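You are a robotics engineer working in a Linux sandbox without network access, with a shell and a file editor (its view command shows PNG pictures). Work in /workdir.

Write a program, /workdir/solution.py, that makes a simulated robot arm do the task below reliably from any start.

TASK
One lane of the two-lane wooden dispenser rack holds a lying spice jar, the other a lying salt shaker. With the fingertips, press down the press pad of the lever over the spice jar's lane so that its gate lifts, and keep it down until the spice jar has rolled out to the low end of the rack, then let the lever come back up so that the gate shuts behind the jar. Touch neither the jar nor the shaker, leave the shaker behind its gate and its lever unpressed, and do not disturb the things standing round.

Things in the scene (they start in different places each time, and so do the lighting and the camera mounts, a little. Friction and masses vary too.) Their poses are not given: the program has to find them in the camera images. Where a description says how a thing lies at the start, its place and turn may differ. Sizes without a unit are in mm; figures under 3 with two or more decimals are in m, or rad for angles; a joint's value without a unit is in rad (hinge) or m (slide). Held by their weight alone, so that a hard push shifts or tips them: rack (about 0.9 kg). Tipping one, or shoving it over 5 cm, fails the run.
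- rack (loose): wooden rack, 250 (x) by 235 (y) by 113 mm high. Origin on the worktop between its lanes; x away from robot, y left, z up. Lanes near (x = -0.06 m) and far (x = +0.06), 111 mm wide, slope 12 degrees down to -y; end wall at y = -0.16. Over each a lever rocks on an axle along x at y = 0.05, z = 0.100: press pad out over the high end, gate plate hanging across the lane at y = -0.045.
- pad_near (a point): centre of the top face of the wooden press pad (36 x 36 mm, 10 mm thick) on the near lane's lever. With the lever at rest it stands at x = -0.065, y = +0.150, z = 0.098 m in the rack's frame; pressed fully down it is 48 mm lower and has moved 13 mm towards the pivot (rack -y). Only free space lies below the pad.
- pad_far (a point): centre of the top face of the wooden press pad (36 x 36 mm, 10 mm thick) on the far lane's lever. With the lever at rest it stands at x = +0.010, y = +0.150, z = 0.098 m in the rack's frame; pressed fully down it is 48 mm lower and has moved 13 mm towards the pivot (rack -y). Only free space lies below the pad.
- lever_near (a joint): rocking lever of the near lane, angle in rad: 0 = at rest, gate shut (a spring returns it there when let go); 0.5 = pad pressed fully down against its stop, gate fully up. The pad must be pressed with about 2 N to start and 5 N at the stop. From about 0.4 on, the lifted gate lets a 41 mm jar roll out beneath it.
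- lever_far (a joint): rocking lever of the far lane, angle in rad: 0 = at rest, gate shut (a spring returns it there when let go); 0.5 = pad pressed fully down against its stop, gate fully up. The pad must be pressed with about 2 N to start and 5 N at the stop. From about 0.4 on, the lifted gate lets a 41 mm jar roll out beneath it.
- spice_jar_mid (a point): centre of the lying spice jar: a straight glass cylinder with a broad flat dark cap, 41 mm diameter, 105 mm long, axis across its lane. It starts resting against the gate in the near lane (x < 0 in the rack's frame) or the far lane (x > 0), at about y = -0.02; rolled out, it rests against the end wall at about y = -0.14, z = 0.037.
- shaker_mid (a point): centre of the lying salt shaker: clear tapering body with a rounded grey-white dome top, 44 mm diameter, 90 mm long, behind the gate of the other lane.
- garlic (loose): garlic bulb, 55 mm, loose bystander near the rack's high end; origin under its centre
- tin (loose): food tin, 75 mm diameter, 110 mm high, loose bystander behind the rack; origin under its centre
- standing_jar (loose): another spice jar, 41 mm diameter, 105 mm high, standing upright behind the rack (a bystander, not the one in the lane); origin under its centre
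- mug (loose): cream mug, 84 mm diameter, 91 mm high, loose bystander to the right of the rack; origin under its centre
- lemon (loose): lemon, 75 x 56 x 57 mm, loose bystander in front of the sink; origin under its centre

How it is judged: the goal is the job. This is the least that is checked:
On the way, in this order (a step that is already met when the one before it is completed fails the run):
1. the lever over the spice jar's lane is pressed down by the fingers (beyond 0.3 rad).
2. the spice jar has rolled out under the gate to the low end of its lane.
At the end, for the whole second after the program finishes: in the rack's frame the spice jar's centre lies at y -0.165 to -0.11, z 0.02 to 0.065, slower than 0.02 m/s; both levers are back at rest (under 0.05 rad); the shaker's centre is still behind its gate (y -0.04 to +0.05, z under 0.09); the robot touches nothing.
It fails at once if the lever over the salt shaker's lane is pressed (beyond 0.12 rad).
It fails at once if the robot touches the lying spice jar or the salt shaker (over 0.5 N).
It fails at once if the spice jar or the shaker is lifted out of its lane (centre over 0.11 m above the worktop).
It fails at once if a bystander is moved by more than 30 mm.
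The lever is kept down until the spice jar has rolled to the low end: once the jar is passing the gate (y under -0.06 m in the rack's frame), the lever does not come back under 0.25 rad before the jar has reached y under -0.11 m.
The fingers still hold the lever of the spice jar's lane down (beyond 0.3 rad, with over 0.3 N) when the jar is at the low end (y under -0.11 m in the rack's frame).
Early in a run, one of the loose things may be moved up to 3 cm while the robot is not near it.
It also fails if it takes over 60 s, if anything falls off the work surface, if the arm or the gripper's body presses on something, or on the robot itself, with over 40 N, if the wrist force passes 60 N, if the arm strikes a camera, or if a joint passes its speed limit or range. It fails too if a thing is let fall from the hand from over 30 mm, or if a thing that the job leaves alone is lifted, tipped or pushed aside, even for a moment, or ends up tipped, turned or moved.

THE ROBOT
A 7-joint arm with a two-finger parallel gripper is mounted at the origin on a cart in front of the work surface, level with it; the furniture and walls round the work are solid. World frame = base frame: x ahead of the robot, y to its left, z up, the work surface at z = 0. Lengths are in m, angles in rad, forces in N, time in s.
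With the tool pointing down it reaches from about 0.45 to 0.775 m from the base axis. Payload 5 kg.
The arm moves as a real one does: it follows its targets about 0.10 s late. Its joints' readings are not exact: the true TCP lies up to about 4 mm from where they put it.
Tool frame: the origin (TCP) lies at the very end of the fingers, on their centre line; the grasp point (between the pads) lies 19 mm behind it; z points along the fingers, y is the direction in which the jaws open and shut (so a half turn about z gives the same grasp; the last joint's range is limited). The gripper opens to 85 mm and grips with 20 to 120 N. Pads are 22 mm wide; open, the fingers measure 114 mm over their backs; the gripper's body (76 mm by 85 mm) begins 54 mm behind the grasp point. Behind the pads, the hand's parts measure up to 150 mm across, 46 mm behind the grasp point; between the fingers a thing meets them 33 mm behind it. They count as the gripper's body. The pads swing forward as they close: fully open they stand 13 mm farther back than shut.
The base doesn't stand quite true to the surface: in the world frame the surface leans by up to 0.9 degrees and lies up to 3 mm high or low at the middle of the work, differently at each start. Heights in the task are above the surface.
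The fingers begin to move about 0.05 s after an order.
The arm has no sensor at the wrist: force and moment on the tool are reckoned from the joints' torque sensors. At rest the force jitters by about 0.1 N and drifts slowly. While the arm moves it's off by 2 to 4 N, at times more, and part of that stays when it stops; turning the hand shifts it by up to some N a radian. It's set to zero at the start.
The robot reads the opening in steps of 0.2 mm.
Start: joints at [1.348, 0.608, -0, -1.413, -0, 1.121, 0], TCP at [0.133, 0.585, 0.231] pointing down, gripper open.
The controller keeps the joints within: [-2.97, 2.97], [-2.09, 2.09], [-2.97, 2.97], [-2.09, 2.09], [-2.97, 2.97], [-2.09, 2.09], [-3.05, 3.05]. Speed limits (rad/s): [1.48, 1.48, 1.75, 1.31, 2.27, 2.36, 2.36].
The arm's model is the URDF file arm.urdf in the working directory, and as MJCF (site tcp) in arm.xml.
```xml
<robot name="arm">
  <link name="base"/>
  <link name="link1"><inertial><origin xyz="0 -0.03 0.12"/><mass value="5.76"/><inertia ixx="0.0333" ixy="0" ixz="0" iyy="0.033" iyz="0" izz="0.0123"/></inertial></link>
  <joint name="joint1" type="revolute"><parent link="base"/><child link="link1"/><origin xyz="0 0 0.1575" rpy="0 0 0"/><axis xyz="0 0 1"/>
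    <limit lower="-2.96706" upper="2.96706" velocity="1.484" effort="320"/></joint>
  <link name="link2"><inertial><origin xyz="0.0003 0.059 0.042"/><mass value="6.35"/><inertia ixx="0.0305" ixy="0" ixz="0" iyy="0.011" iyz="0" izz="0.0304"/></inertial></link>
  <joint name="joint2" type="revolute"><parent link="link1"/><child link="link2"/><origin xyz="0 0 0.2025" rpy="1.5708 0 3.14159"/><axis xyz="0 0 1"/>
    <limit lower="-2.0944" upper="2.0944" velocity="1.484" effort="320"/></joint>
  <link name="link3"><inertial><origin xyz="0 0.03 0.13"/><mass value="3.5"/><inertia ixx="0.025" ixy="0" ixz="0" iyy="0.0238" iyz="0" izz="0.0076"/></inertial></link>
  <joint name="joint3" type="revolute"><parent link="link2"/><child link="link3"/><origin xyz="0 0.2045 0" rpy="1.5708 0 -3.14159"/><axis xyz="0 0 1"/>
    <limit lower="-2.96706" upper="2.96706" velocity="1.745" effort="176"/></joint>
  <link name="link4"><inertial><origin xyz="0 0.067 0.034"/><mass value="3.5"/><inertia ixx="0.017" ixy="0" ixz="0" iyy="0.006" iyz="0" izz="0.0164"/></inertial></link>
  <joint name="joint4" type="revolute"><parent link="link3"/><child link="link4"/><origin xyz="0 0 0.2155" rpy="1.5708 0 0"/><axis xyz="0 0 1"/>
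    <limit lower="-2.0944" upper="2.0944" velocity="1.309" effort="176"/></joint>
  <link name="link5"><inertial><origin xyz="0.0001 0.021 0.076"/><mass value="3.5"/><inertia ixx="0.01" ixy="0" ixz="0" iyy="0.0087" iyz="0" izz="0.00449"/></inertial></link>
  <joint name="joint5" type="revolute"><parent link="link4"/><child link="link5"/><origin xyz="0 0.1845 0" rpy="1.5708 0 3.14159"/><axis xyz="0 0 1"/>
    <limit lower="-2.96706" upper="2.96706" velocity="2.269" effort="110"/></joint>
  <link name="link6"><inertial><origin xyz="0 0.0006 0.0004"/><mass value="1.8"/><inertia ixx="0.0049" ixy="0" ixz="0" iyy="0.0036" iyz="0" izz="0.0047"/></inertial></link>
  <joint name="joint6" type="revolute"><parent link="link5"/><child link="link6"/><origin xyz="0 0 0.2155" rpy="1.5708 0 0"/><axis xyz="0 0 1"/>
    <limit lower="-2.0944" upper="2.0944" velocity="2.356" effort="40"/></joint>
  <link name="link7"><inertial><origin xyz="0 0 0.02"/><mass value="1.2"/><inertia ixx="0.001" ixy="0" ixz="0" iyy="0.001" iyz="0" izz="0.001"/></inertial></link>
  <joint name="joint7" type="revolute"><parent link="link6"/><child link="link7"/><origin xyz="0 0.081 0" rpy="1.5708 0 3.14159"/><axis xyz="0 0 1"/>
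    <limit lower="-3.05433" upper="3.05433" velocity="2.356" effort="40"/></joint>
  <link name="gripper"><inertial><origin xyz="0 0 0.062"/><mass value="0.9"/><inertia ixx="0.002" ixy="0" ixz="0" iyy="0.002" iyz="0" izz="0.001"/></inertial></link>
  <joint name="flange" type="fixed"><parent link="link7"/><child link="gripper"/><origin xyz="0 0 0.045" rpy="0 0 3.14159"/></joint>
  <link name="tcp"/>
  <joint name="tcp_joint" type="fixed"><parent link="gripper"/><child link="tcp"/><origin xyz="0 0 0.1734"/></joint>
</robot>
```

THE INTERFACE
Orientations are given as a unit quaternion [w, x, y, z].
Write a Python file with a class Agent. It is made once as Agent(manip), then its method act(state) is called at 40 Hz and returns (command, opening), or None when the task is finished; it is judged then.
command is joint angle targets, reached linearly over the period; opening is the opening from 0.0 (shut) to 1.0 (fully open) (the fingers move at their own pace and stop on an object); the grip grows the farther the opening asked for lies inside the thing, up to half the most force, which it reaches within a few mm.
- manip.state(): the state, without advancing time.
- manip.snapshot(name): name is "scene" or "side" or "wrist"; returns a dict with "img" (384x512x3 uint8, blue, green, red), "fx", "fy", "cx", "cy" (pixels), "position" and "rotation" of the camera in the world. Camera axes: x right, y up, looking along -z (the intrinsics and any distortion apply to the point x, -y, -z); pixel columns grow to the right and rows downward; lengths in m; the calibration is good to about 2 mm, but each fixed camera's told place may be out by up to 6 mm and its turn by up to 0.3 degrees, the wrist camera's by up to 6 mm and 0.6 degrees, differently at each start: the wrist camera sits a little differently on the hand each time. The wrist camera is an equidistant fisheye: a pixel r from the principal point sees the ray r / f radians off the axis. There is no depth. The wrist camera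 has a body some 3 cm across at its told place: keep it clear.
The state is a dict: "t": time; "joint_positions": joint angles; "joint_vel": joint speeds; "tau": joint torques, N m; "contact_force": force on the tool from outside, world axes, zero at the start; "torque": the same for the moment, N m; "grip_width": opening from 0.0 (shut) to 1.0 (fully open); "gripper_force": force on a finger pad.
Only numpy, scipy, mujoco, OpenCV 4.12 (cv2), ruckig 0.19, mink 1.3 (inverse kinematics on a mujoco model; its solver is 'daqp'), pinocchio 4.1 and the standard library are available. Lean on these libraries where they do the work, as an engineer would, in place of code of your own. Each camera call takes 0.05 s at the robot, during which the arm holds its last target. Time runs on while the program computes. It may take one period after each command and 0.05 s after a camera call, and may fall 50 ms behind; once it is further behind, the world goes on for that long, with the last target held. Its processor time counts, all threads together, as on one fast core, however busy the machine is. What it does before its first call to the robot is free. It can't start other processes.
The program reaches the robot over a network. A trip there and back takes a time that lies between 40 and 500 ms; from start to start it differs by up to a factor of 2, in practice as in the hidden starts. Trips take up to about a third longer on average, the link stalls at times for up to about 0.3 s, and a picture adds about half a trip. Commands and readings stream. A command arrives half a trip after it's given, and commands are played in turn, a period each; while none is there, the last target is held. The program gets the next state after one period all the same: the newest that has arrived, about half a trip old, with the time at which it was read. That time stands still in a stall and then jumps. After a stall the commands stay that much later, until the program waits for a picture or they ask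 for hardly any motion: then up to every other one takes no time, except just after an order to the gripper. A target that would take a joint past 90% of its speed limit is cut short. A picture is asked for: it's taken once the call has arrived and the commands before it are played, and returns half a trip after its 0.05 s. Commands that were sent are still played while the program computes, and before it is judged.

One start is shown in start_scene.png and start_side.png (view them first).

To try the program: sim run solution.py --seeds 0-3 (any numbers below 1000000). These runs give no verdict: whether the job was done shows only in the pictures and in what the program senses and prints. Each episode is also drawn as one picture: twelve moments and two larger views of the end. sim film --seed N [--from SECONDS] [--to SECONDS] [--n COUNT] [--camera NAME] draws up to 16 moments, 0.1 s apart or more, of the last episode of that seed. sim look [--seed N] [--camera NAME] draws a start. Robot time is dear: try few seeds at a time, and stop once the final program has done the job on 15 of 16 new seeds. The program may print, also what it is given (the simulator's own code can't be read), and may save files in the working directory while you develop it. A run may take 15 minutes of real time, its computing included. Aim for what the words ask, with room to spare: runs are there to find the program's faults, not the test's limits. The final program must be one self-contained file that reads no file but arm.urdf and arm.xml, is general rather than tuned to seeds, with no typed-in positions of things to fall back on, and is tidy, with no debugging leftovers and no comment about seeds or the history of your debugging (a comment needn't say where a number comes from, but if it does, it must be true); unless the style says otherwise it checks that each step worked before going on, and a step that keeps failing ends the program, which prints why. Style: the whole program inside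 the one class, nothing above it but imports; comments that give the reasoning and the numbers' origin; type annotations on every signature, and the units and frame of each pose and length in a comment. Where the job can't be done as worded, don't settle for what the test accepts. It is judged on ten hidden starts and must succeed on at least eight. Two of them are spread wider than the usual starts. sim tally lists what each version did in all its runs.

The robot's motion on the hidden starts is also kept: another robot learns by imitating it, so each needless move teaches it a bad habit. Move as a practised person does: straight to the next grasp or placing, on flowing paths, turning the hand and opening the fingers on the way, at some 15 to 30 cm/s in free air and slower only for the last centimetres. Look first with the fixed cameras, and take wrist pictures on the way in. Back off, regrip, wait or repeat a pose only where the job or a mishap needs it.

View /workdir/start_scene.png

View /workdir/start_side.png

```bash
cd /workdir; ls -la; cat arm.xml; sim --help; nproc; python -V
```

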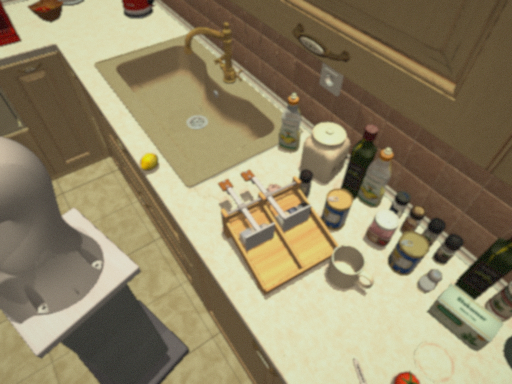

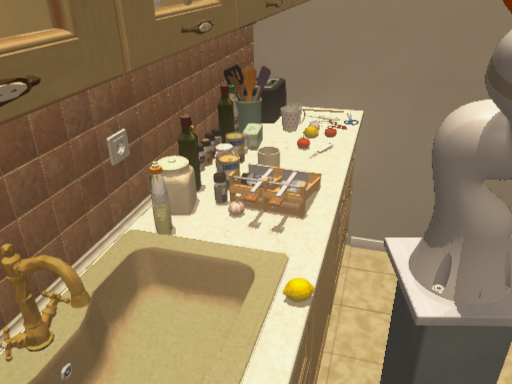

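```text
total 608
drwxr-xr-x  3 agent agent   4096 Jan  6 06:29 .
drwxr-xr-x 23 root  root    4096 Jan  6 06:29 ..
-rw-r--r--  1 agent agent   3293 Jan  1  1970 arm.urdf
-rw-r--r--  1 agent agent   2247 Jan  1  1970 arm.xml
drwxr-xr-x  2 agent agent   4096 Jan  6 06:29 pics
-rw-r--r--  1 agent agent 328537 Jan  1  1970 start_scene.png
-rw-r--r--  1 agent agent 268957 Jan  1  1970 start_side.png
<mujoco model="arm">
  <compiler angle="radian" eulerseq="XYZ"/>
  <worldbody>
    <body name="link1" pos="0 0 0.1575" euler="0 0 0">
      <joint name="joint1" axis="0 0 1" range="-2.96706 2.96706" armature="6.59"/>
      <inertial pos="0 -0.03 0.12" mass="5.76" fullinertia="0.0333 0.033 0.0123 0 0 0"/>
      <body name="link2" pos="0 0 0.2025" euler="1.5708 0 3.14159">
        <joint name="joint2" axis="0 0 1" range="-2.0944 2.0944" armature="6.58"/>
        <inertial pos="0.0003 0.059 0.042" mass="6.35" fullinertia="0.0305 0.011 0.0304 0 0 0"/>
        <body name="link3" pos="0 0.2045 0" euler="1.5708 0 -3.14159">
          <joint name="joint3" axis="0 0 1" range="-2.96706 2.96706" armature="3.12"/>
          <inertial pos="0 0.03 0.13" mass="3.5" fullinertia="0.025 0.0238 0.0076 0 0 0"/>
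          <body name="link4" pos="0 0 0.2155" euler="1.5708 0 0">
            <joint name="joint4" axis="0 0 1" range="-2.0944 2.0944" armature="3.12"/>
            <inertial pos="0 0.067 0.034" mass="3.5" fullinertia="0.017 0.006 0.0164 0 0 0"/>
            <body name="link5" pos="0 0.1845 0" euler="1.5708 0 3.14159">
              <joint name="joint5" axis="0 0 1" range="-2.96706 2.96706" armature="1.76"/>
              <inertial pos="0.0001 0.021 0.076" mass="3.5" fullinertia="0.01 0.0087 0.00449 0 0 0"/>
              <body name="link6" pos="0 0 0.2155" euler="1.5708 0 0">
                <joint name="joint6" axis="0 0 1" range="-2.0944 2.0944" armature="0.512"/>
                <inertial pos="0 0.0006 0.0004" mass="1.8" fullinertia="0.0049 0.0036 0.0047 0 0 0"/>
                <body name="link7" pos="0 0.081 0" euler="1.5708 0 3.14159">
                  <joint name="joint7" axis="0 0 1" range="-3.05433 3.05433" armature="0.504"/>
                  <inertial pos="0 0 0.02" mass="1.2" fullinertia="0.001 0.001 0.001 0 0 0"/>
                  <body name="gripper" pos="0 0 0.045" euler="0 0 3.14159">
                    <inertial pos="0 0 0.062" mass="0.9" diaginertia="0.002 0.002 0.001"/>
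                    <site name="tcp" pos="0 0 0.1734"/>
                  </body>
                </body>
              </body>
            </body>
          </body>
        </body>
      </body>
    </body>
  </worldbody>
</mujoco>usage: sim [-h] {run,look,film,tally} ...

positional arguments:
  {run,look,film,tally}

options:
  -h, --help            show this help message and exit
4
Python 3.13.15
```

```bash
cd /workdir; for c in run look film tally; do sim $c --help; done; ls pics; sim look --seed 0; sim look --seed 0 --camera wrist; ls pics
python -c "
import cv2
a=cv2.imread('start_scene.png');b=cv2.imread('start_side.png');print(a.shape)
cv2.imwrite('/tmp/z.png',np.hstack([cv2.resize(a[160:300,205:355],None,fx=5,fy=5,interpolation=cv2.INTER_CUBIC),cv2.resize(b[120:260,200:350],None,fx=5,fy=5,interpolation=cv2.INTER_CUBIC)]) if (np:=__import__('numpy')) else 0)"
```

View /tmp/z.png

```text
usage: sim run [-h] [--seeds SEEDS] [--film] program

positional arguments:
  program

options:
  -h, --help     show this help message and exit
  --seeds SEEDS
  --film
usage: sim look [-h] [--seed SEED] [--camera CAMERA]

options:
  -h, --help       show this help message and exit
  --seed SEED
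  --camera CAMERA
usage: sim film [-h] [--seed SEED] [--from START] [--to STOP] [--n N]
                [--camera CAMERA]

options:
  -h, --help       show this help message and exit
  --seed SEED
  --from START
  --to STOP
  --n N
  --camera CAMERA
usage: sim tally [-h] [program]

positional arguments:
  program

options:
  -h, --help  show this help message and exit
picture: /workdir/pics/look_1.png
picture: /workdir/pics/look_2.png
look_1.png
look_2.png
(384, 512, 3)
```

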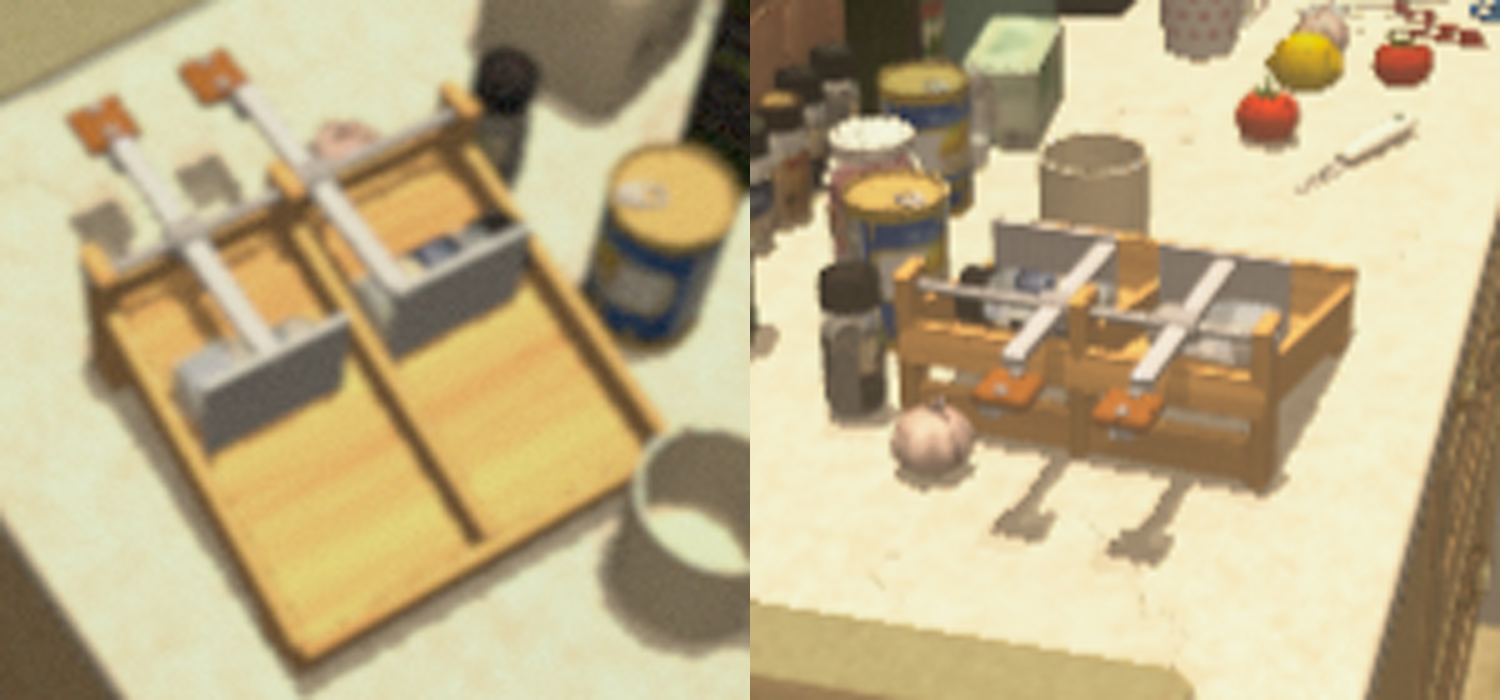

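View /workdir/pics/look_1.png

View /workdir/pics/look_2.png

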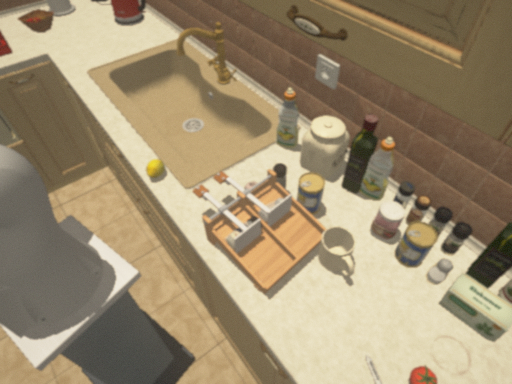

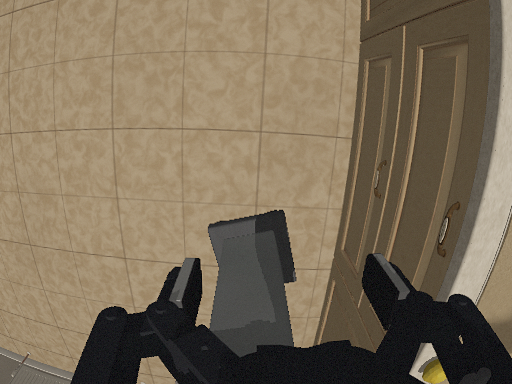

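```bash
cd /workdir; mkdir -p data; cat > probe.py <<'E'
import pickle, os, numpy as np
class Agent:
    def __init__(s, m): s.m=m
    def act(s, st):
        d={'st':st}
        for n in ('scene','side','wrist'):
            d[n]=s.m.snapshot(n); print(n, s.m.state()['t'], {k:np.round(v,4).tolist() for k,v in d[n].items() if k!='img'})
        print(st)
        import time
        pickle.dump(d,open('/workdir/data/p_%d.pkl'%(time.time_ns()),'wb'))
        return None
E
time sim run probe.py --seeds 0-7; ls data pics
```

```text
seed 0: ran (2.48 s)
  peaks (forces smoothed over 0.04 s; joint_speed as a share of its limit): {'wrist_N': 0.02, 'joint_speed': 0.0}
  printed:
    scene 0.275 {'fx': 350.4711, 'fy': 350.4711, 'cx': 257.0007, 'cy': 191.3659, 'position': [-0.0035, -0.7022, 0.8463], 'rotation': [0.8378, 0.3179, -0.1417, -0.4207]}
    side 0.6833 {'fx': 430.9641, 'fy': 430.9641, 'cx': 253.2717, 'cy': 193.139, 'position': [0.4461, 0.8882, 0.7123], 'rotation': [-0.0181, -0.0178, 0.5153, 0.8566]}
    wrist 1.0667 {'fx': 297.3186, 'fy': 297.3186, 'cx': 253.6117, 'cy': 194.1224, 'position': [0.1362, 0.6661, 0.3751], 'rotation': [0.9812, -0.1581, 0.0179, -0.1094]}
    {'t': 0.0, 'joint_positions': array([ 1.34799591e+00,  6.07797871e-01,  8.14443699e-06, -1.41319799e+00,
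            1.34636489e-08,  1.12059000e+00,  8.02461439e-06]), 'joint_vel': array([-6.69140573e-04, -3.30395449e-04, -4.75793523e-04, -6.26792774e-04,
            2.35176515e-04,  1.50752827e-05,  7.58505637e-05]), 'tau': array([-1.76294589e-01, -5.84217299e+01, -5.17543524e-01,  2.37500350e+01,
           -6.49276317e-01,  3.82092357e-02,  3.85707544e-02]), 'contact_force': array([0., 0., 0.]), 'torque': array([-0.00217942, -0.00140973, -0.00327819]), 'gripper_force': 0.0, 'grip_width': 1.0011475409836064}
seed 1: ran (2.45 s)
  peaks (forces smoothed over 0.04 s; joint_speed as a share of its limit): {'wrist_N': 0.02, 'joint_speed': 0.0}
  printed:
    scene 0.275 {'fx': 350.4711, 'fy': 350.4711, 'cx': 257.0007, 'cy': 191.3659, 'position': [0.0231, -0.6761, 0.8562], 'rotation': [0.8421, 0.3139, -0.1477, -0.4128]}
    side 0.6583 {'fx': 430.9641, 'fy': 430.9641, 'cx': 253.2717, 'cy': 193.139, 'position': [0.4725, 0.8997, 0.7226], 'rotation': [-0.0158, -0.0062, 0.5117, 0.859]}
    wrist 1.0417 {'fx': 297.3186, 'fy': 297.3186, 'cx': 253.6117, 'cy': 194.1224, 'position': [0.1362, 0.6661, 0.3751], 'rotation': [0.9812, -0.1581, 0.0179, -0.1094]}
    {'t': 0.0, 'joint_positions': array([ 1.34800097e+00,  6.07802545e-01,  1.00966489e-06, -1.41320316e+00,
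            1.22091599e-06,  1.12060346e+00, -2.10563199e-06]), 'joint_vel': array([-6.69582544e-04, -1.47484403e-04,  6.33969975e-04,  7.14853026e-04,
            4.44551333e-04, -9.30401270e-06,  2.79984234e-04]), 'tau': array([-7.45896485e-01, -5.79712433e+01, -7.64546413e-01,  2.39655008e+01,
           -6.40275468e-01,  2.19398037e-02,  3.79565983e-02]), 'contact_force': array([0., 0., 0.]), 'torque': array([ 0.00323495, -0.00740143,  0.00218979]), 'gripper_force': 0.0, 'grip_width': 1.0011475409836064}
seed 2: ran (2.67 s)
  peaks (forces smoothed over 0.04 s; joint_speed as a share of its limit): {'wrist_N': 0.04, 'joint_speed': 0.0}
  printed:
    scene 0.325 {'fx': 350.4711, 'fy': 350.4711, 'cx': 257.0007, 'cy': 191.3659, 'position': [-0.0106, -0.7043, 0.8492], 'rotation': [0.8425, 0.316, -0.1503, -0.4097]}
    side 0.775 {'fx': 430.9641, 'fy': 430.9641, 'cx': 253.2717, 'cy': 193.139, 'position': [0.4667, 0.8866, 0.7295], 'rotation': [-0.0134, -0.0224, 0.5071, 0.8615]}
    wrist 1.2333 {'fx': 297.3186, 'fy': 297.3186, 'cx': 253.6117, 'cy': 194.1224, 'position': [0.1362, 0.6661, 0.3751], 'rotation': [0.9812, -0.1581, 0.0179, -0.1094]}
    {'t': 0.0, 'joint_positions': array([ 1.34800777e+00,  6.07802692e-01,  4.27771343e-06, -1.41319850e+00,
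           -4.23531217e-06,  1.12060757e+00,  1.28293630e-06]), 'joint_vel': array([ 3.19042676e-04, -4.14029418e-05,  4.22696889e-04, -6.82673444e-04,
            5.50981486e-04, -1.67003798e-04, -8.91887872e-05]), 'tau': array([-3.79236015e-02, -5.85101832e+01, -4.95529353e-01,  2.37110013e+01,
           -6.30929957e-01,  4.86258630e-02, -6.74989386e-03]), 'contact_force': array([0., 0., 0.]), 'torque': array([ 0.00081471,  0.00425041, -0.00231493]), 'gripper_force': 0.0, 'grip_width': 1.0011475409836064}
seed 3: ran (3.23 s)
  peaks (forces smoothed over 0.04 s; joint_speed as a share of its limit): {'wrist_N': 0.03, 'joint_speed': 0.0}
  printed:
    scene 0.4417 {'fx': 350.4711, 'fy': 350.4711, 'cx': 257.0007, 'cy': 191.3659, 'position': [-0.0115, -0.6875, 0.848], 'rotation': [0.8513, 0.3188, -0.159, -0.3851]}
    side 1.0833 {'fx': 430.9641, 'fy': 430.9641, 'cx': 253.2717, 'cy': 193.139, 'position': [0.4349, 0.8885, 0.7163], 'rotation': [-0.0365, -0.0165, 0.5083, 0.8603]}
    wrist 1.725 {'fx': 297.3186, 'fy': 297.3186, 'cx': 253.6117, 'cy': 194.1224, 'position': [0.1362, 0.6661, 0.3751], 'rotation': [0.9812, -0.1581, 0.0179, -0.1094]}
    {'t': 0.0, 'joint_positions': array([ 1.34800282e+00,  6.07801772e-01, -8.53695374e-07, -1.41319899e+00,
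            8.36957483e-06,  1.12060103e+00,  2.84858671e-06]), 'joint_vel': array([ 0.00012939,  0.00018842, -0.00041631, -0.00112189,  0.00011107,
           -0.00211779, -0.00016847]), 'tau': array([ 7.76820035e-01, -5.83740631e+01, -1.02504138e-01,  2.37180812e+01,
           -5.99965370e-01,  6.36714319e-02,  4.65750950e-02]), 'contact_force': array([0., 0., 0.]), 'torque': array([-0.002153  , -0.00299306, -0.00457691]), 'gripper_force': 0.0, 'grip_width': 1.0011475409836064}
seed 4: ran (2.85 s)
  peaks (forces smoothed over 0.04 s; joint_speed as a share of its limit): {'wrist_N': 0.03, 'joint_speed': 0.0}
  printed:
    scene 0.3583 {'fx': 350.4711, 'fy': 350.4711, 'cx': 257.0007, 'cy': 191.3659, 'position': [0.0154, -0.6707, 0.8799], 'rotation': [0.8461, 0.2986, -0.1465, -0.4165]}
    side 0.8833 {'fx': 430.9641, 'fy': 430.9641, 'cx': 253.2717, 'cy': 193.139, 'position': [0.4589, 0.9023, 0.7241], 'rotation': [-0.0426, -0.006, 0.5179, 0.8544]}
    wrist 1.4 {'fx': 297.3186, 'fy': 297.3186, 'cx': 253.6117, 'cy': 194.1224, 'position': [0.1362, 0.6661, 0.3751], 'rotation': [0.9812, -0.1581, 0.0179, -0.1094]}
    {'t': 0.0, 'joint_positions': array([ 1.34800209e+00,  6.07802787e-01,  2.89849629e-06, -1.41319494e+00,
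            2.34394252e-06,  1.12060034e+00, -8.27716379e-06]), 'joint_vel': array([-0.00021351, -0.00042145, -0.00046933,  0.00011664,  0.00052669,
           -0.00033673, -0.00013755]), 'tau': array([-5.08879482e-01, -5.80124233e+01, -7.10460825e-01,  2.39378965e+01,
           -6.76851863e-01,  6.14126432e-02, -1.68619718e-02]), 'contact_force': array([0., 0., 0.]), 'torque': array([ 0.00850124, -0.00610594,  0.00912936]), 'gripper_force': 0.0, 'grip_width': 1.0011475409836064}
seed 5: ran (3.24 s)
  peaks (forces smoothed over 0.04 s; joint_speed as a share of its limit): {'wrist_N': 0.03, 'joint_speed': 0.0}
  printed:
    scene 0.45 {'fx': 350.4711, 'fy': 350.4711, 'cx': 257.0007, 'cy': 191.3659, 'position': [0.0035, -0.6784, 0.8425], 'rotation': [0.8307, 0.3282, -0.155, -0.422]}
    side 1.1 {'fx': 430.9641, 'fy': 430.9641, 'cx': 253.2717, 'cy': 193.139, 'position': [0.4746, 0.8797, 0.723], 'rotation': [-0.0054, -0.0142, 0.5041, 0.8635]}
    wrist 1.7417 {'fx': 297.3186, 'fy': 297.3186, 'cx': 253.6117, 'cy': 194.1224, 'position': [0.1362, 0.6661, 0.3751], 'rotation': [0.9812, -0.1581, 0.0179, -0.1094]}
    {'t': 0.0, 'joint_positions': array([ 1.34800325e+00,  6.07797253e-01,  1.51000582e-06, -1.41320695e+00,
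            3.53971012e-06,  1.12059401e+00, -9.80088740e-06]), 'joint_vel': array([-2.78832544e-04, -3.84543547e-04,  1.77754831e-04,  6.28141822e-08,
            4.05627076e-04, -1.50014002e-03, -3.85247116e-04]), 'tau': array([-2.02089239e-01, -5.86151068e+01, -5.45852278e-01,  2.36274312e+01,
           -6.66601835e-01,  4.32005253e-02,  5.56299113e-02]), 'contact_force': array([0., 0., 0.]), 'torque': array([-0.00071845,  0.00192307,  0.0030827 ]), 'gripper_force': 0.0, 'grip_width': 1.0011475409836064}
seed 6: ran (2.66 s)
  peaks (forces smoothed over 0.04 s; joint_speed as a share of its limit): {'wrist_N': 0.03, 'joint_speed': 0.0}
  printed:
    scene 0.3167 {'fx': 350.4711, 'fy': 350.4711, 'cx': 257.0007, 'cy': 191.3659, 'position': [0.0234, -0.6696, 0.8791], 'rotation': [0.8396, 0.3101, -0.1432, -0.4224]}
    side 0.775 {'fx': 430.9641, 'fy': 430.9641, 'cx': 253.2717, 'cy': 193.139, 'position': [0.4565, 0.8872, 0.7302], 'rotation': [-0.0269, -0.0102, 0.504, 0.8632]}
    wrist 1.225 {'fx': 297.3186, 'fy': 297.3186, 'cx': 253.6117, 'cy': 194.1224, 'position': [0.1362, 0.6661, 0.3751], 'rotation': [0.9812, -0.1581, 0.0179, -0.1094]}
    {'t': 0.0, 'joint_positions': array([ 1.34799539e+00,  6.07796392e-01,  1.22048738e-06, -1.41320134e+00,
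           -5.85754313e-06,  1.12060666e+00, -1.00343992e-06]), 'joint_vel': array([ 1.82840176e-04,  3.16554423e-05, -2.57075533e-04,  4.36685138e-04,
            1.92399717e-04, -8.54950662e-04,  9.83538528e-05]), 'tau': array([-6.47130993e-01, -5.81044426e+01, -7.58445003e-01,  2.38716239e+01,
           -7.08935602e-01,  4.04653056e-02,  8.64171589e-03]), 'contact_force': array([0., 0., 0.]), 'torque': array([0.00374007, 0.00136105, 0.00173467]), 'gripper_force': 0.0, 'grip_width': 1.0011475409836064}
seed 7: ran (2.68 s)
  peaks (forces smoothed over 0.04 s; joint_speed as a share of its limit): {'wrist_N': 0.03, 'joint_speed': 0.0}
  printed:
    scene 0.325 {'fx': 350.4711, 'fy': 350.4711, 'cx': 257.0007, 'cy': 191.3659, 'position': [-0.0235, -0.6987, 0.8365], 'rotation': [0.8258, 0.3312, -0.161, -0.4271]}
    side 0.7833 {'fx': 430.9641, 'fy': 430.9641, 'cx': 253.2717, 'cy': 193.139, 'position': [0.4428, 0.8666, 0.7089], 'rotation': [-0.0332, -0.013, 0.5138, 0.8572]}
    wrist 1.25 {'fx': 297.3186, 'fy': 297.3186, 'cx': 253.6117, 'cy': 194.1224, 'position': [0.1362, 0.6661, 0.3751], 'rotation': [0.9812, -0.1581, 0.0179, -0.1094]}
    {'t': 0.0, 'joint_positions': array([ 1.34799729e+00,  6.07802944e-01,  1.04721464e-07, -1.41320880e+00,
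            2.51310552e-06,  1.12059559e+00, -1.13967254e-06]), 'joint_vel': array([ 4.28211572e-06, -7.88977659e-05,  6.29437580e-04, -7.39412236e-04,
            3.93785519e-04, -3.26486156e-04, -2.03170608e-04]), 'tau': array([ 2.72481978e-01, -5.86284840e+01, -4.16068723e-01,  2.37198194e+01,
           -6.43736935e-01,  7.69414291e-03,  4.15910914e-02]), 'contact_force': array([0., 0., 0.]), 'torque': array([-0.0045654 ,  0.00305738,  0.00828264]), 'gripper_force': 0.0, 'grip_width': 1.0011475409836064}
8 run
data:
p_1799217071102482247.pkl
p_1799217073720518361.pkl
p_1799217074920302784.pkl
p_1799217075084250980.pkl
p_1799217085960178003.pkl
p_1799217089698479783.pkl
p_1799217092481466622.pkl
p_1799217092928453267.pkl

pics:
look_1.png
look_2.png

real	0m43.592s
user	0m0.065s
sys	0m0.024s
```

```bash
cd /workdir; cat > /tmp/m.py <<'E'
import pickle,glob,cv2,numpy as np
from scipy.spatial.transform import Rotation as R
xs=[-0.0035,0.0231,-0.0106,-0.0115,0.0154,0.0035,0.0234,-0.0235]
import os
for f in glob.glob('data/p_*.pkl'):
    d=pickle.load(open(f,'rb')); i=int(np.argmin(abs(np.array(xs)-d['scene']['position'][0]))); os.rename(f,f'data/s{i}.pkl')
D=[pickle.load(open(f'data/s{i}.pkl','rb')) for i in range(8)]
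print(D[0]['scene'].keys())
for n,(y0,y1,x0,x1) in dict(scene=(140,310,170,370),side=(110,280,180,380)).items():
    t=[cv2.resize(d[n]['img'][y0:y1,x0:x1],None,fx=2.5,fy=2.5,interpolation=cv2.INTER_CUBIC) for d in D]
    cv2.imwrite(f'/tmp/{n}.png',np.vstack([np.hstack(t[:4]),np.hstack(t[4:])]))
E
python /tmp/m.py
```

View /tmp/scene.png

View /tmp/side.png

```text
dict_keys(['img', 'fx', 'fy', 'cx', 'cy', 'position', 'rotation'])
```

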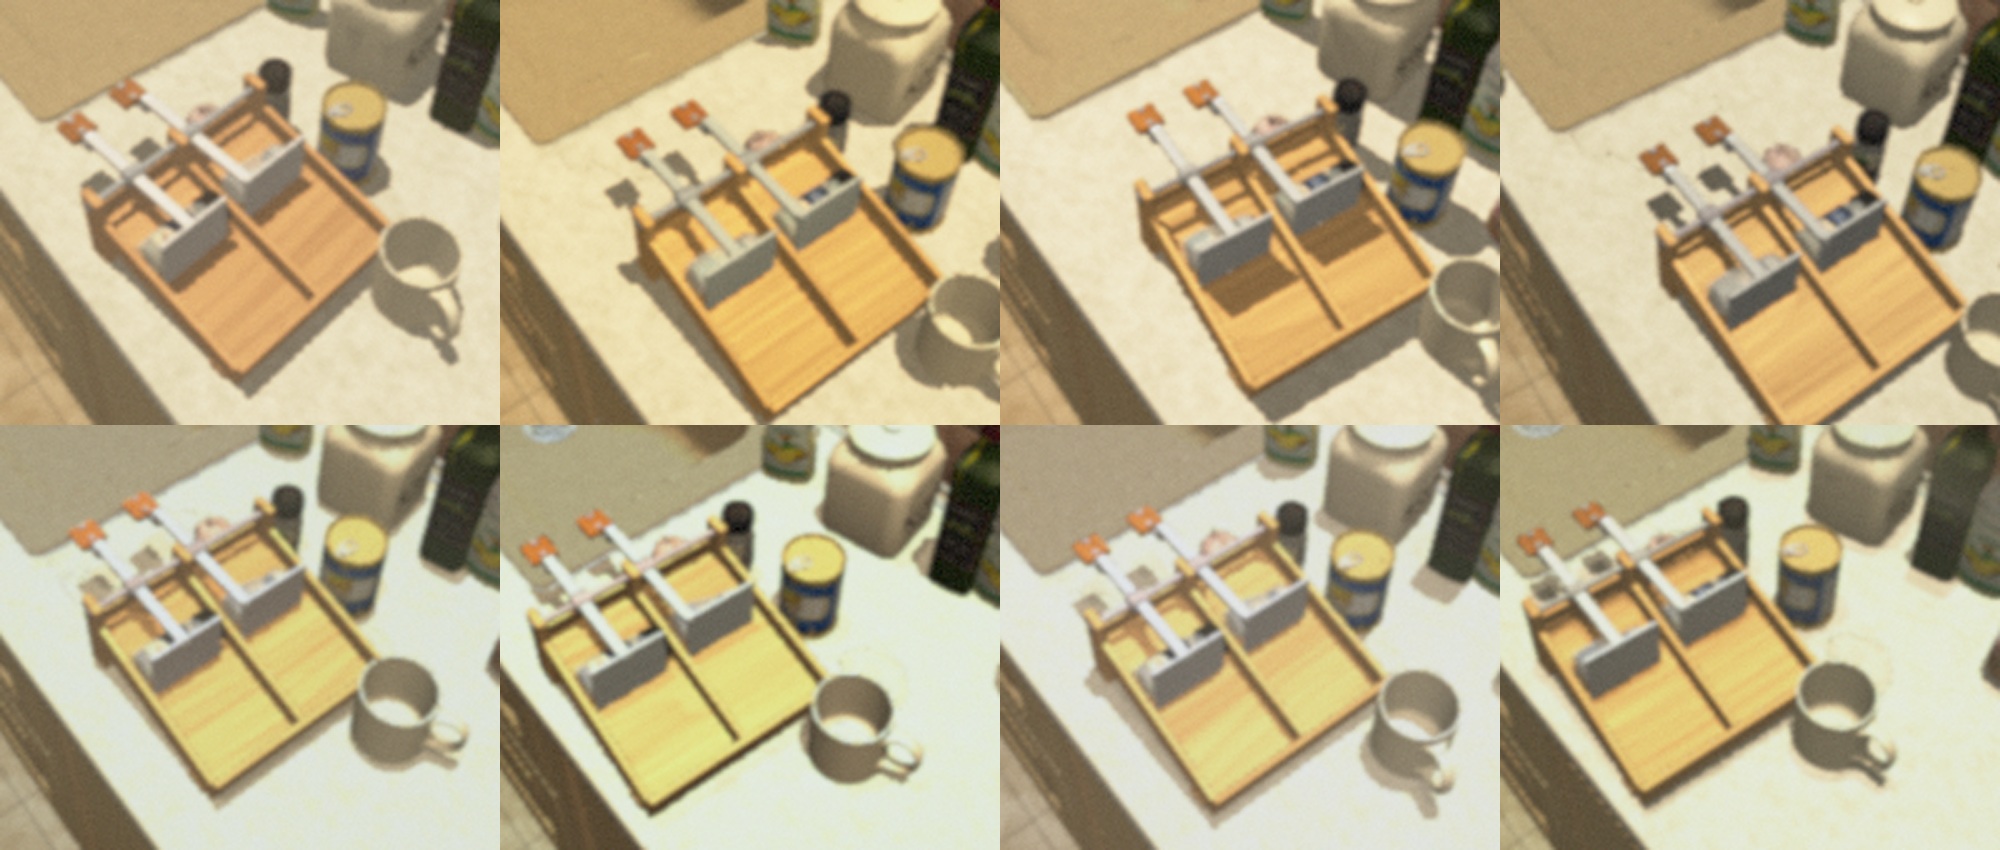

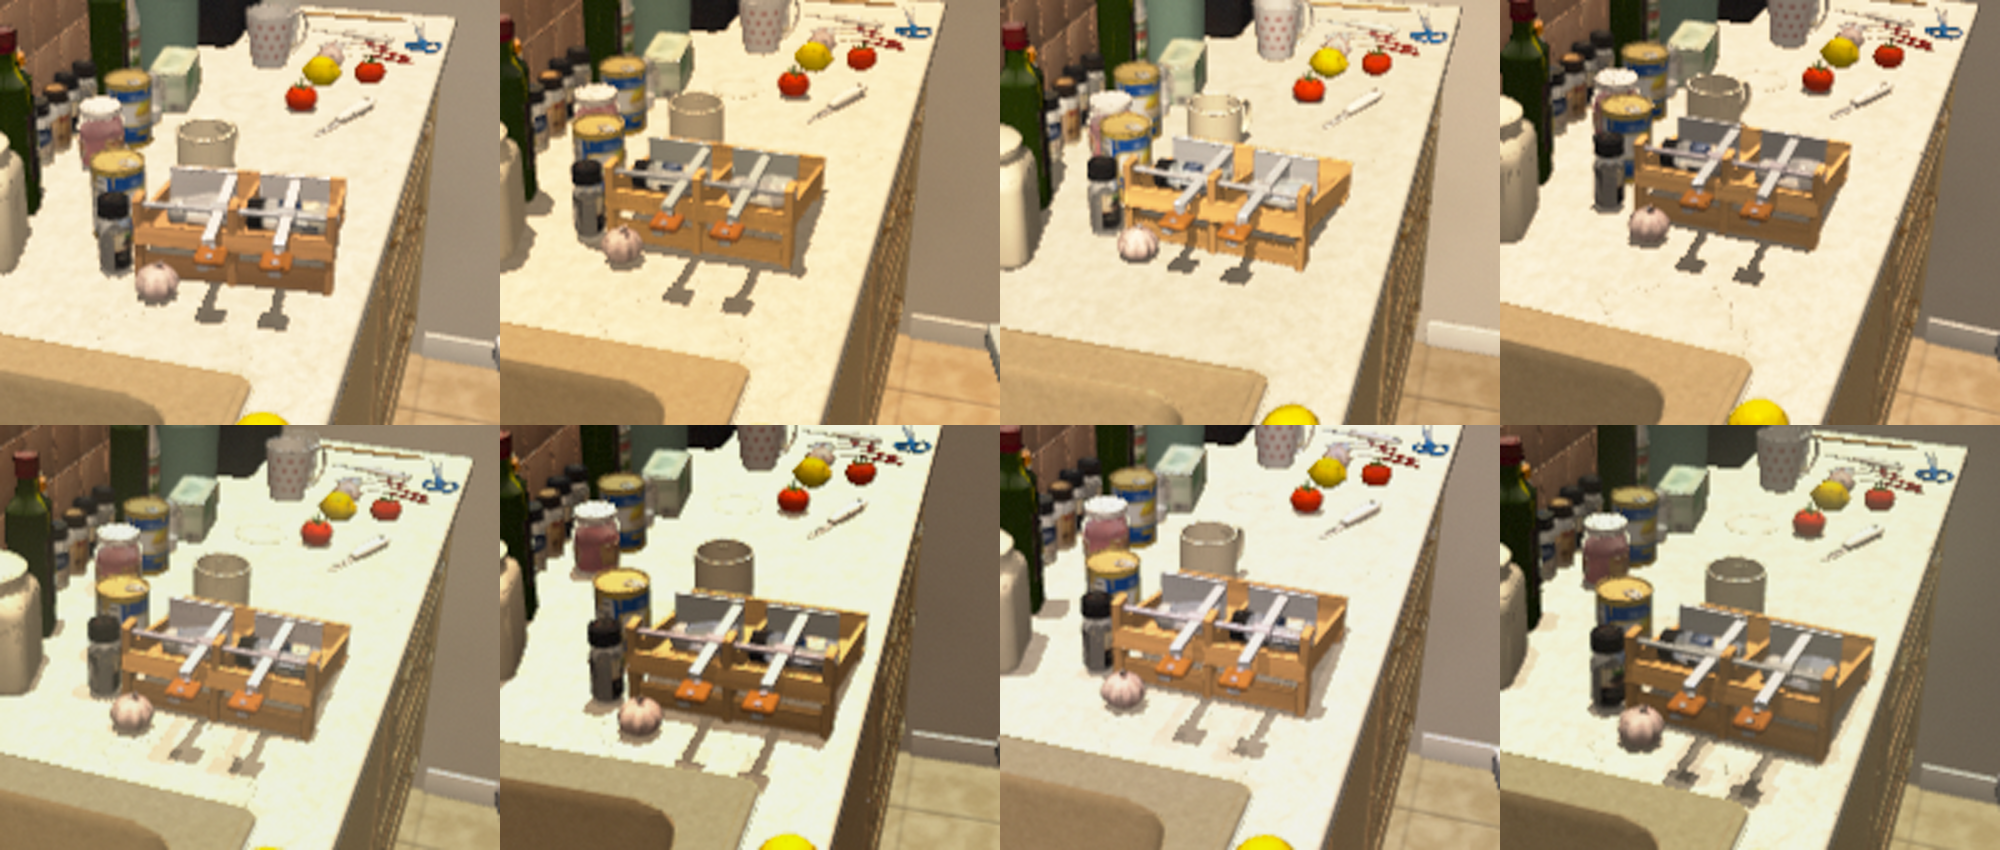

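```bash
cd /workdir; cat > util.py <<'E'
import pickle,cv2,numpy as np
from scipy.spatial.transform import Rotation as R
def load(n): return pickle.load(open(f'/workdir/data/{n}.pkl','rb'))
def rot(c): return R.from_quat(c['rotation'],scalar_first=True).as_matrix()@np.diag([1,-1,-1])
def ray(c,u,v,fish=False):
    x,y=(u-c['cx'])/c['fx'],(v-c['cy'])/c['fy']
    if fish:
        r=np.hypot(x,y); d=np.array([x/r*np.sin(r),y/r*np.sin(r),np.cos(r)])
    else: d=np.array([x,y,1.])
    d=rot(c)@d; return d/np.linalg.norm(d)
def proj(c,P,fish=False):
    p=(np.asarray(P)-c['position'])@rot(c)
    if fish:
        r=np.hypot(p[...,0],p[...,1]); k=np.arctan2(r,p[...,2])/r
    else: k=1/p[...,2]
    return np.stack([c['cx']+c['fx']*p[...,0]*k,c['cy']+c['fy']*p[...,1]*k],-1)
def onz(c,u,v,z,fish=False):
    d=ray(c,u,v,fish); return c['position']+d*(z-c['position'][2])/d[2]
def tri(obs):
    A=0;b=0
    for c,u,v,f in obs:
        d=ray(c,u,v,f); M=np.eye(3)-np.outer(d,d); A=A+M;b=b+M@c['position']
    return np.linalg.solve(A,b)
E
cat > /tmp/a.py <<'E'
import sys; sys.path.insert(0,'/workdir')
from util import *
np.set_printoptions(precision=4,suppress=True)
sc=[((76,128),(127,93)),((135,144),(188,114)),((146,118),(200,94)),((158,158),(212,130)),((88,110),(140,80)),((39,125),(94,98)),((91,123),(143,95)),((35,116),(89,91))]
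sd=[((276,259),(209,256)),((228,230),(167,221)),((235,231),(177,219)),((257,209),(196,199)),((247,274),(182,263)),((262,274),(194,264)),((236,253),(174,239)),((252,291),(188,278))]
for i in range(8):
    d=load(f's{i}');o=[]
    for k in range(2):
        a=np.array(sc[i][k])/2.5+[170-.3,140-.3];b=np.array(sd[i][k])/2.5+[180-.3,110-.3]
        o.append(tri([(d['scene'],*a,0),(d['side'],*b,0)]))
    print(o,np.linalg.norm(o[1]-o[0]),np.degrees(np.arctan2(*(o[1]-o[0])[1::-1])))
d=load('s0')
for n,(u,v) in dict(bottle=(288,145),canister=(322,172),lemon=(155,170),tap=(222,80),wall=(250,85)).items(): print(n,onz(d['scene'],u,v,0))
import mujoco
m=mujoco.MjModel.from_xml_path('arm.xml');dd=mujoco.MjData(m);dd.qpos[:]=d['st']['joint_positions'];mujoco.mj_forward(m,dd)
T=dd.site_xmat[0].reshape(3,3);print(T,dd.site_xpos[0]);print(T.T@(d['wrist']['position']-dd.site_xpos[0]));print(T.T@rot(d['wrist']))
cv2.imwrite('/tmp/z.png',np.hstack([cv2.resize(d[n]['img'],None,fx=2,fy=2) for n in('scene','side')]))
E
python /tmp/a.py
```

View /tmp/z.png

```text
[array([ 0.4026, -0.1591,  0.0943]), array([ 0.4788, -0.1688,  0.0917])] 0.07685422048565377 -7.2385534071525965
[array([ 0.4555, -0.2077,  0.0959]), array([ 0.5278, -0.2264,  0.0956])] 0.07469027853550049 -14.50673119993567
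[array([ 0.4707, -0.2141,  0.087 ]), array([ 0.5399, -0.2399,  0.0878])] 0.07385418089535005 -20.453305030586407
[array([ 0.4319, -0.2417,  0.0954]), array([ 0.5052, -0.2589,  0.0952])] 0.07529398993177325 -13.153203613196183
[array([ 0.4475, -0.1462,  0.0956]), array([ 0.5222, -0.1624,  0.0941])] 0.07636851134939461 -12.243166649404829
[array([ 0.4269, -0.0855,  0.0981]), array([ 0.4989, -0.1072,  0.0968])] 0.07519540555159805 -16.752479117386283
[array([ 0.4523, -0.1361,  0.0984]), array([ 0.5221, -0.158 ,  0.0999])] 0.07318927573974553 -17.487239520774043
[array([ 0.4293, -0.0938,  0.0982]), array([ 0.4986, -0.1167,  0.0963])] 0.07296771205759099 -18.233363317732476
bottle [ 0.7998 -0.1978  0.    ]
canister [ 0.7544 -0.3642  0.    ]
lemon [ 0.4334  0.0995 -0.    ]
tap [0.9854 0.2774 0.    ]
wall [1.0247 0.1512 0.    ]
[[ 0.221   0.9753 -0.    ]
 [ 0.9753 -0.221   0.    ]
 [ 0.     -0.     -1.    ]] [0.1326 0.5852 0.2313]
[ 0.0797 -0.0143 -0.1437]
[[ 0.0006 -0.9494 -0.3141]
 [ 1.      0.0007 -0.0003]
 [ 0.0005 -0.3141  0.9494]]
```

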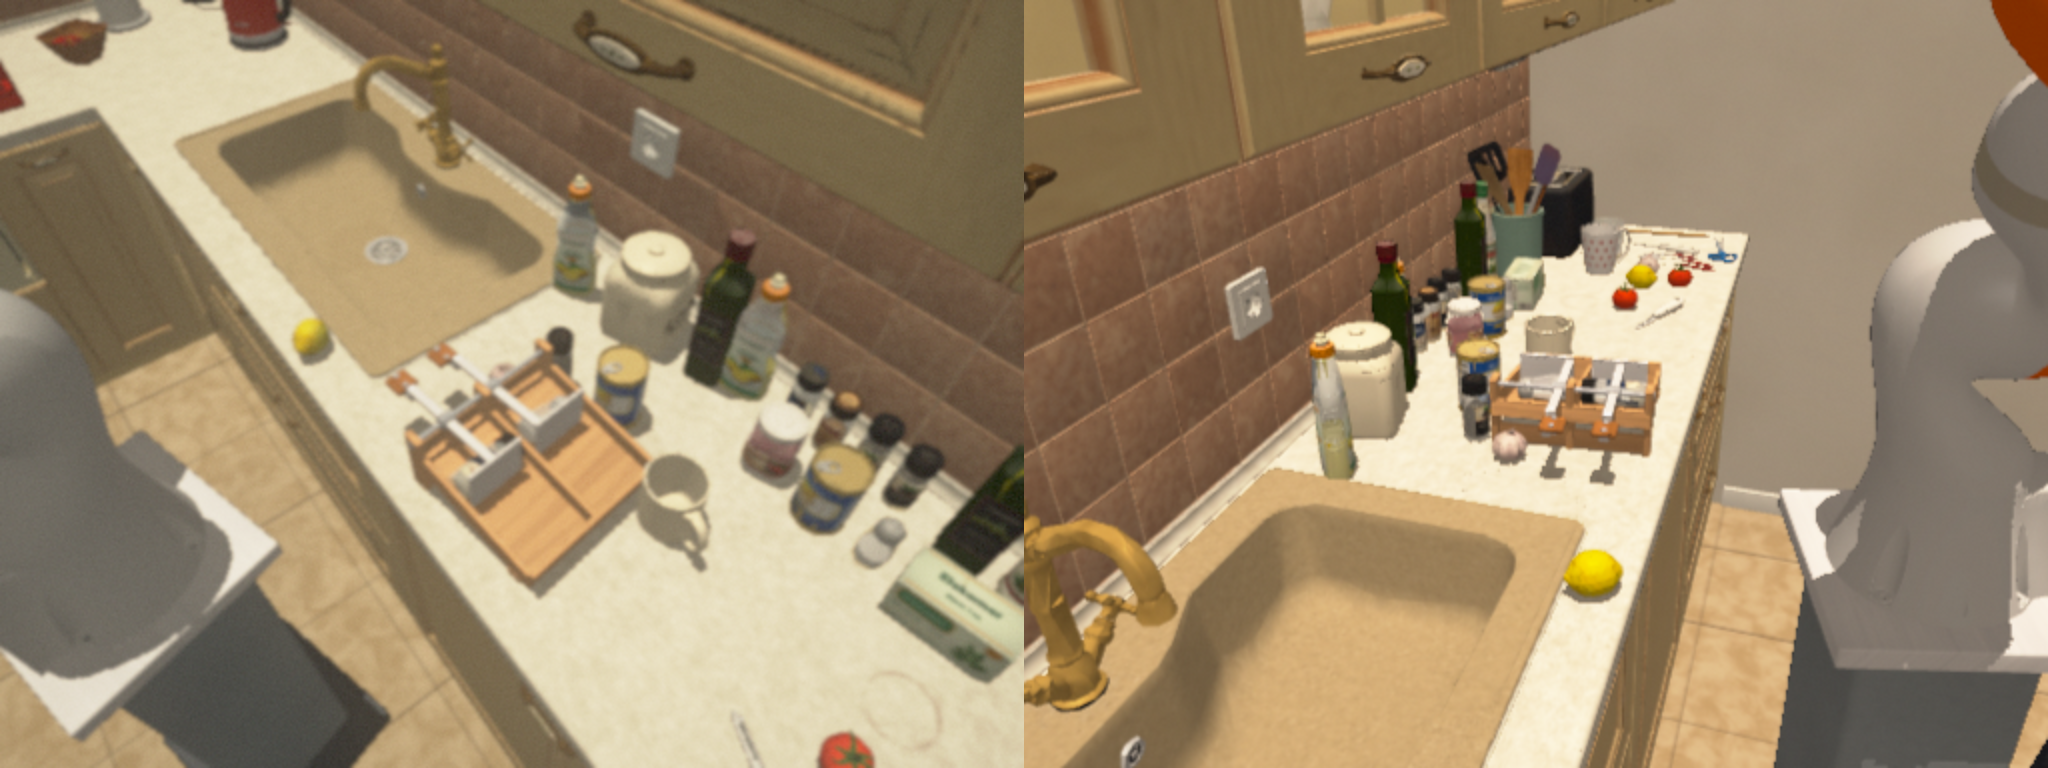

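```bash
cd /workdir; cat > /tmp/a.py <<'E'
import sys; sys.path.insert(0,'/workdir')
from util import *
np.set_printoptions(precision=4,suppress=True)
d=load('s0')
for b in [(1410,68),(1565,20),(1030,180)]:
    P=tri([(d['scene'],305,25,0),(d['side'],(b[0]-1024)/2,b[1]/2,0)]);print(P,proj(d['scene'],P))
print(tri([(d['scene'],327,70,0),(d['side'],112,151,0)]))
E
python /tmp/a.py
cat > survey.py <<'E'
import pickle, numpy as np, mujoco, time
from scipy.spatial.transform import Rotation as R
class Agent:
    def __init__(s, m):
        s.m=m; s.M=mujoco.MjModel.from_xml_path('arm.xml'); s.D=mujoco.MjData(s.M); s.g=s.run(); s.log=[]; s.pics=[]
    def fk(s,q):
        s.D.qpos[:]=q; mujoco.mj_kinematics(s.M,s.D); mujoco.mj_comPos(s.M,s.D); return s.D.site_xpos[0].copy(), R.from_matrix(s.D.site_xmat[0].reshape(3,3))
    def ik(s,p,r,q):
        q=q.copy(); J=np.zeros((6,7))
        for _ in range(30):
            a,b=s.fk(q); e=np.r_[p-a,(r*b.inv()).as_rotvec()]
            if abs(e).max()<1e-6: break
            mujoco.mj_jacSite(s.M,s.D,J[:3],J[3:],0); J[:,2]=0; q+=np.linalg.lstsq(J,e,rcond=1e-4)[0]
        return q
    def mv(s,p,r,T,joint=False,lin=False):
        q0=s.q.copy(); p0,r0=s.fk(q0); n=int(T*40)
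        if joint:
            g=q0.copy(); g[0]=np.arctan2(p[1],p[0]); q1=s.ik(p,r,g)
        for i in range(1,n+1):
            u=i/n
            if not lin: u=u**3*(10-15*u+6*u*u)
            s.q=q0+(q1-q0)*u if joint else s.ik(p0+(p-p0)*u,R.from_rotvec((r*r0.inv()).as_rotvec()*u)*r0,s.q)
            yield s.q,0.
    def wait(s,T):
        for _ in range(int(T*40)): yield s.q,0.
    def pic(s,*ns):
        yield from s.wait(.3)
        for n in ns: s.pics.append((n,s.m.snapshot(n),s.m.state()))
    def run(s):
        s.q=s.st['joint_positions'].copy()
        yaw=R.from_euler('z',-7.2,degrees=True); down=yaw*R.from_matrix([[1,0,0],[0,-1,0],[0,0,-1]])
        pad=np.array([0.4026,-0.1591,0.098]); W=lambda *v: pad+yaw.apply(v)
        lean=R.from_rotvec(yaw.apply([0,.12,0]))*down
        yield from s.mv(W(0,.05,.08),lean,3,joint=True); yield from s.pic('wrist')
        yield from s.mv(W(0.04,-.12,.09),down,1.2); yield from s.pic('wrist')
        yield from s.mv(W(0.0,-.25,.09),down,1.2); yield from s.pic('wrist')
        yield from s.mv(W(0.075,0,.05),down,1.6); yield from s.pic('wrist')
        yield from s.mv(W(0,0,.04),lean,1); yield from s.pic('wrist','scene','side')
        yield from s.mv(W(0,0,0),lean,1,lin=True)
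        yield from s.mv(W(0,-.008,-.042),lean,1,lin=True); yield from s.wait(.6); yield from s.pic('wrist','scene','side')
        yield from s.mv(W(0,0,0),lean,.8); yield from s.mv(W(0,0,0.04),lean,.6); yield from s.pic('wrist','scene')
        pickle.dump(dict(log=s.log,pics=s.pics),open('/workdir/data/survey.pkl','wb'))
    def act(s, st):
        s.st=st; s.log.append((st,getattr(s,'q',None))); return next(s.g,None)
E
```

```text
[ 0.6589 -0.3211  0.5307] [308.6672  13.7064]
[ 0.4653 -0.4266  0.6018] [304.2125  27.1449]
[ 1.0555 -0.0978  0.3886] [311.1221  -0.981 ]
[ 0.9209 -0.2499  0.246 ]
```

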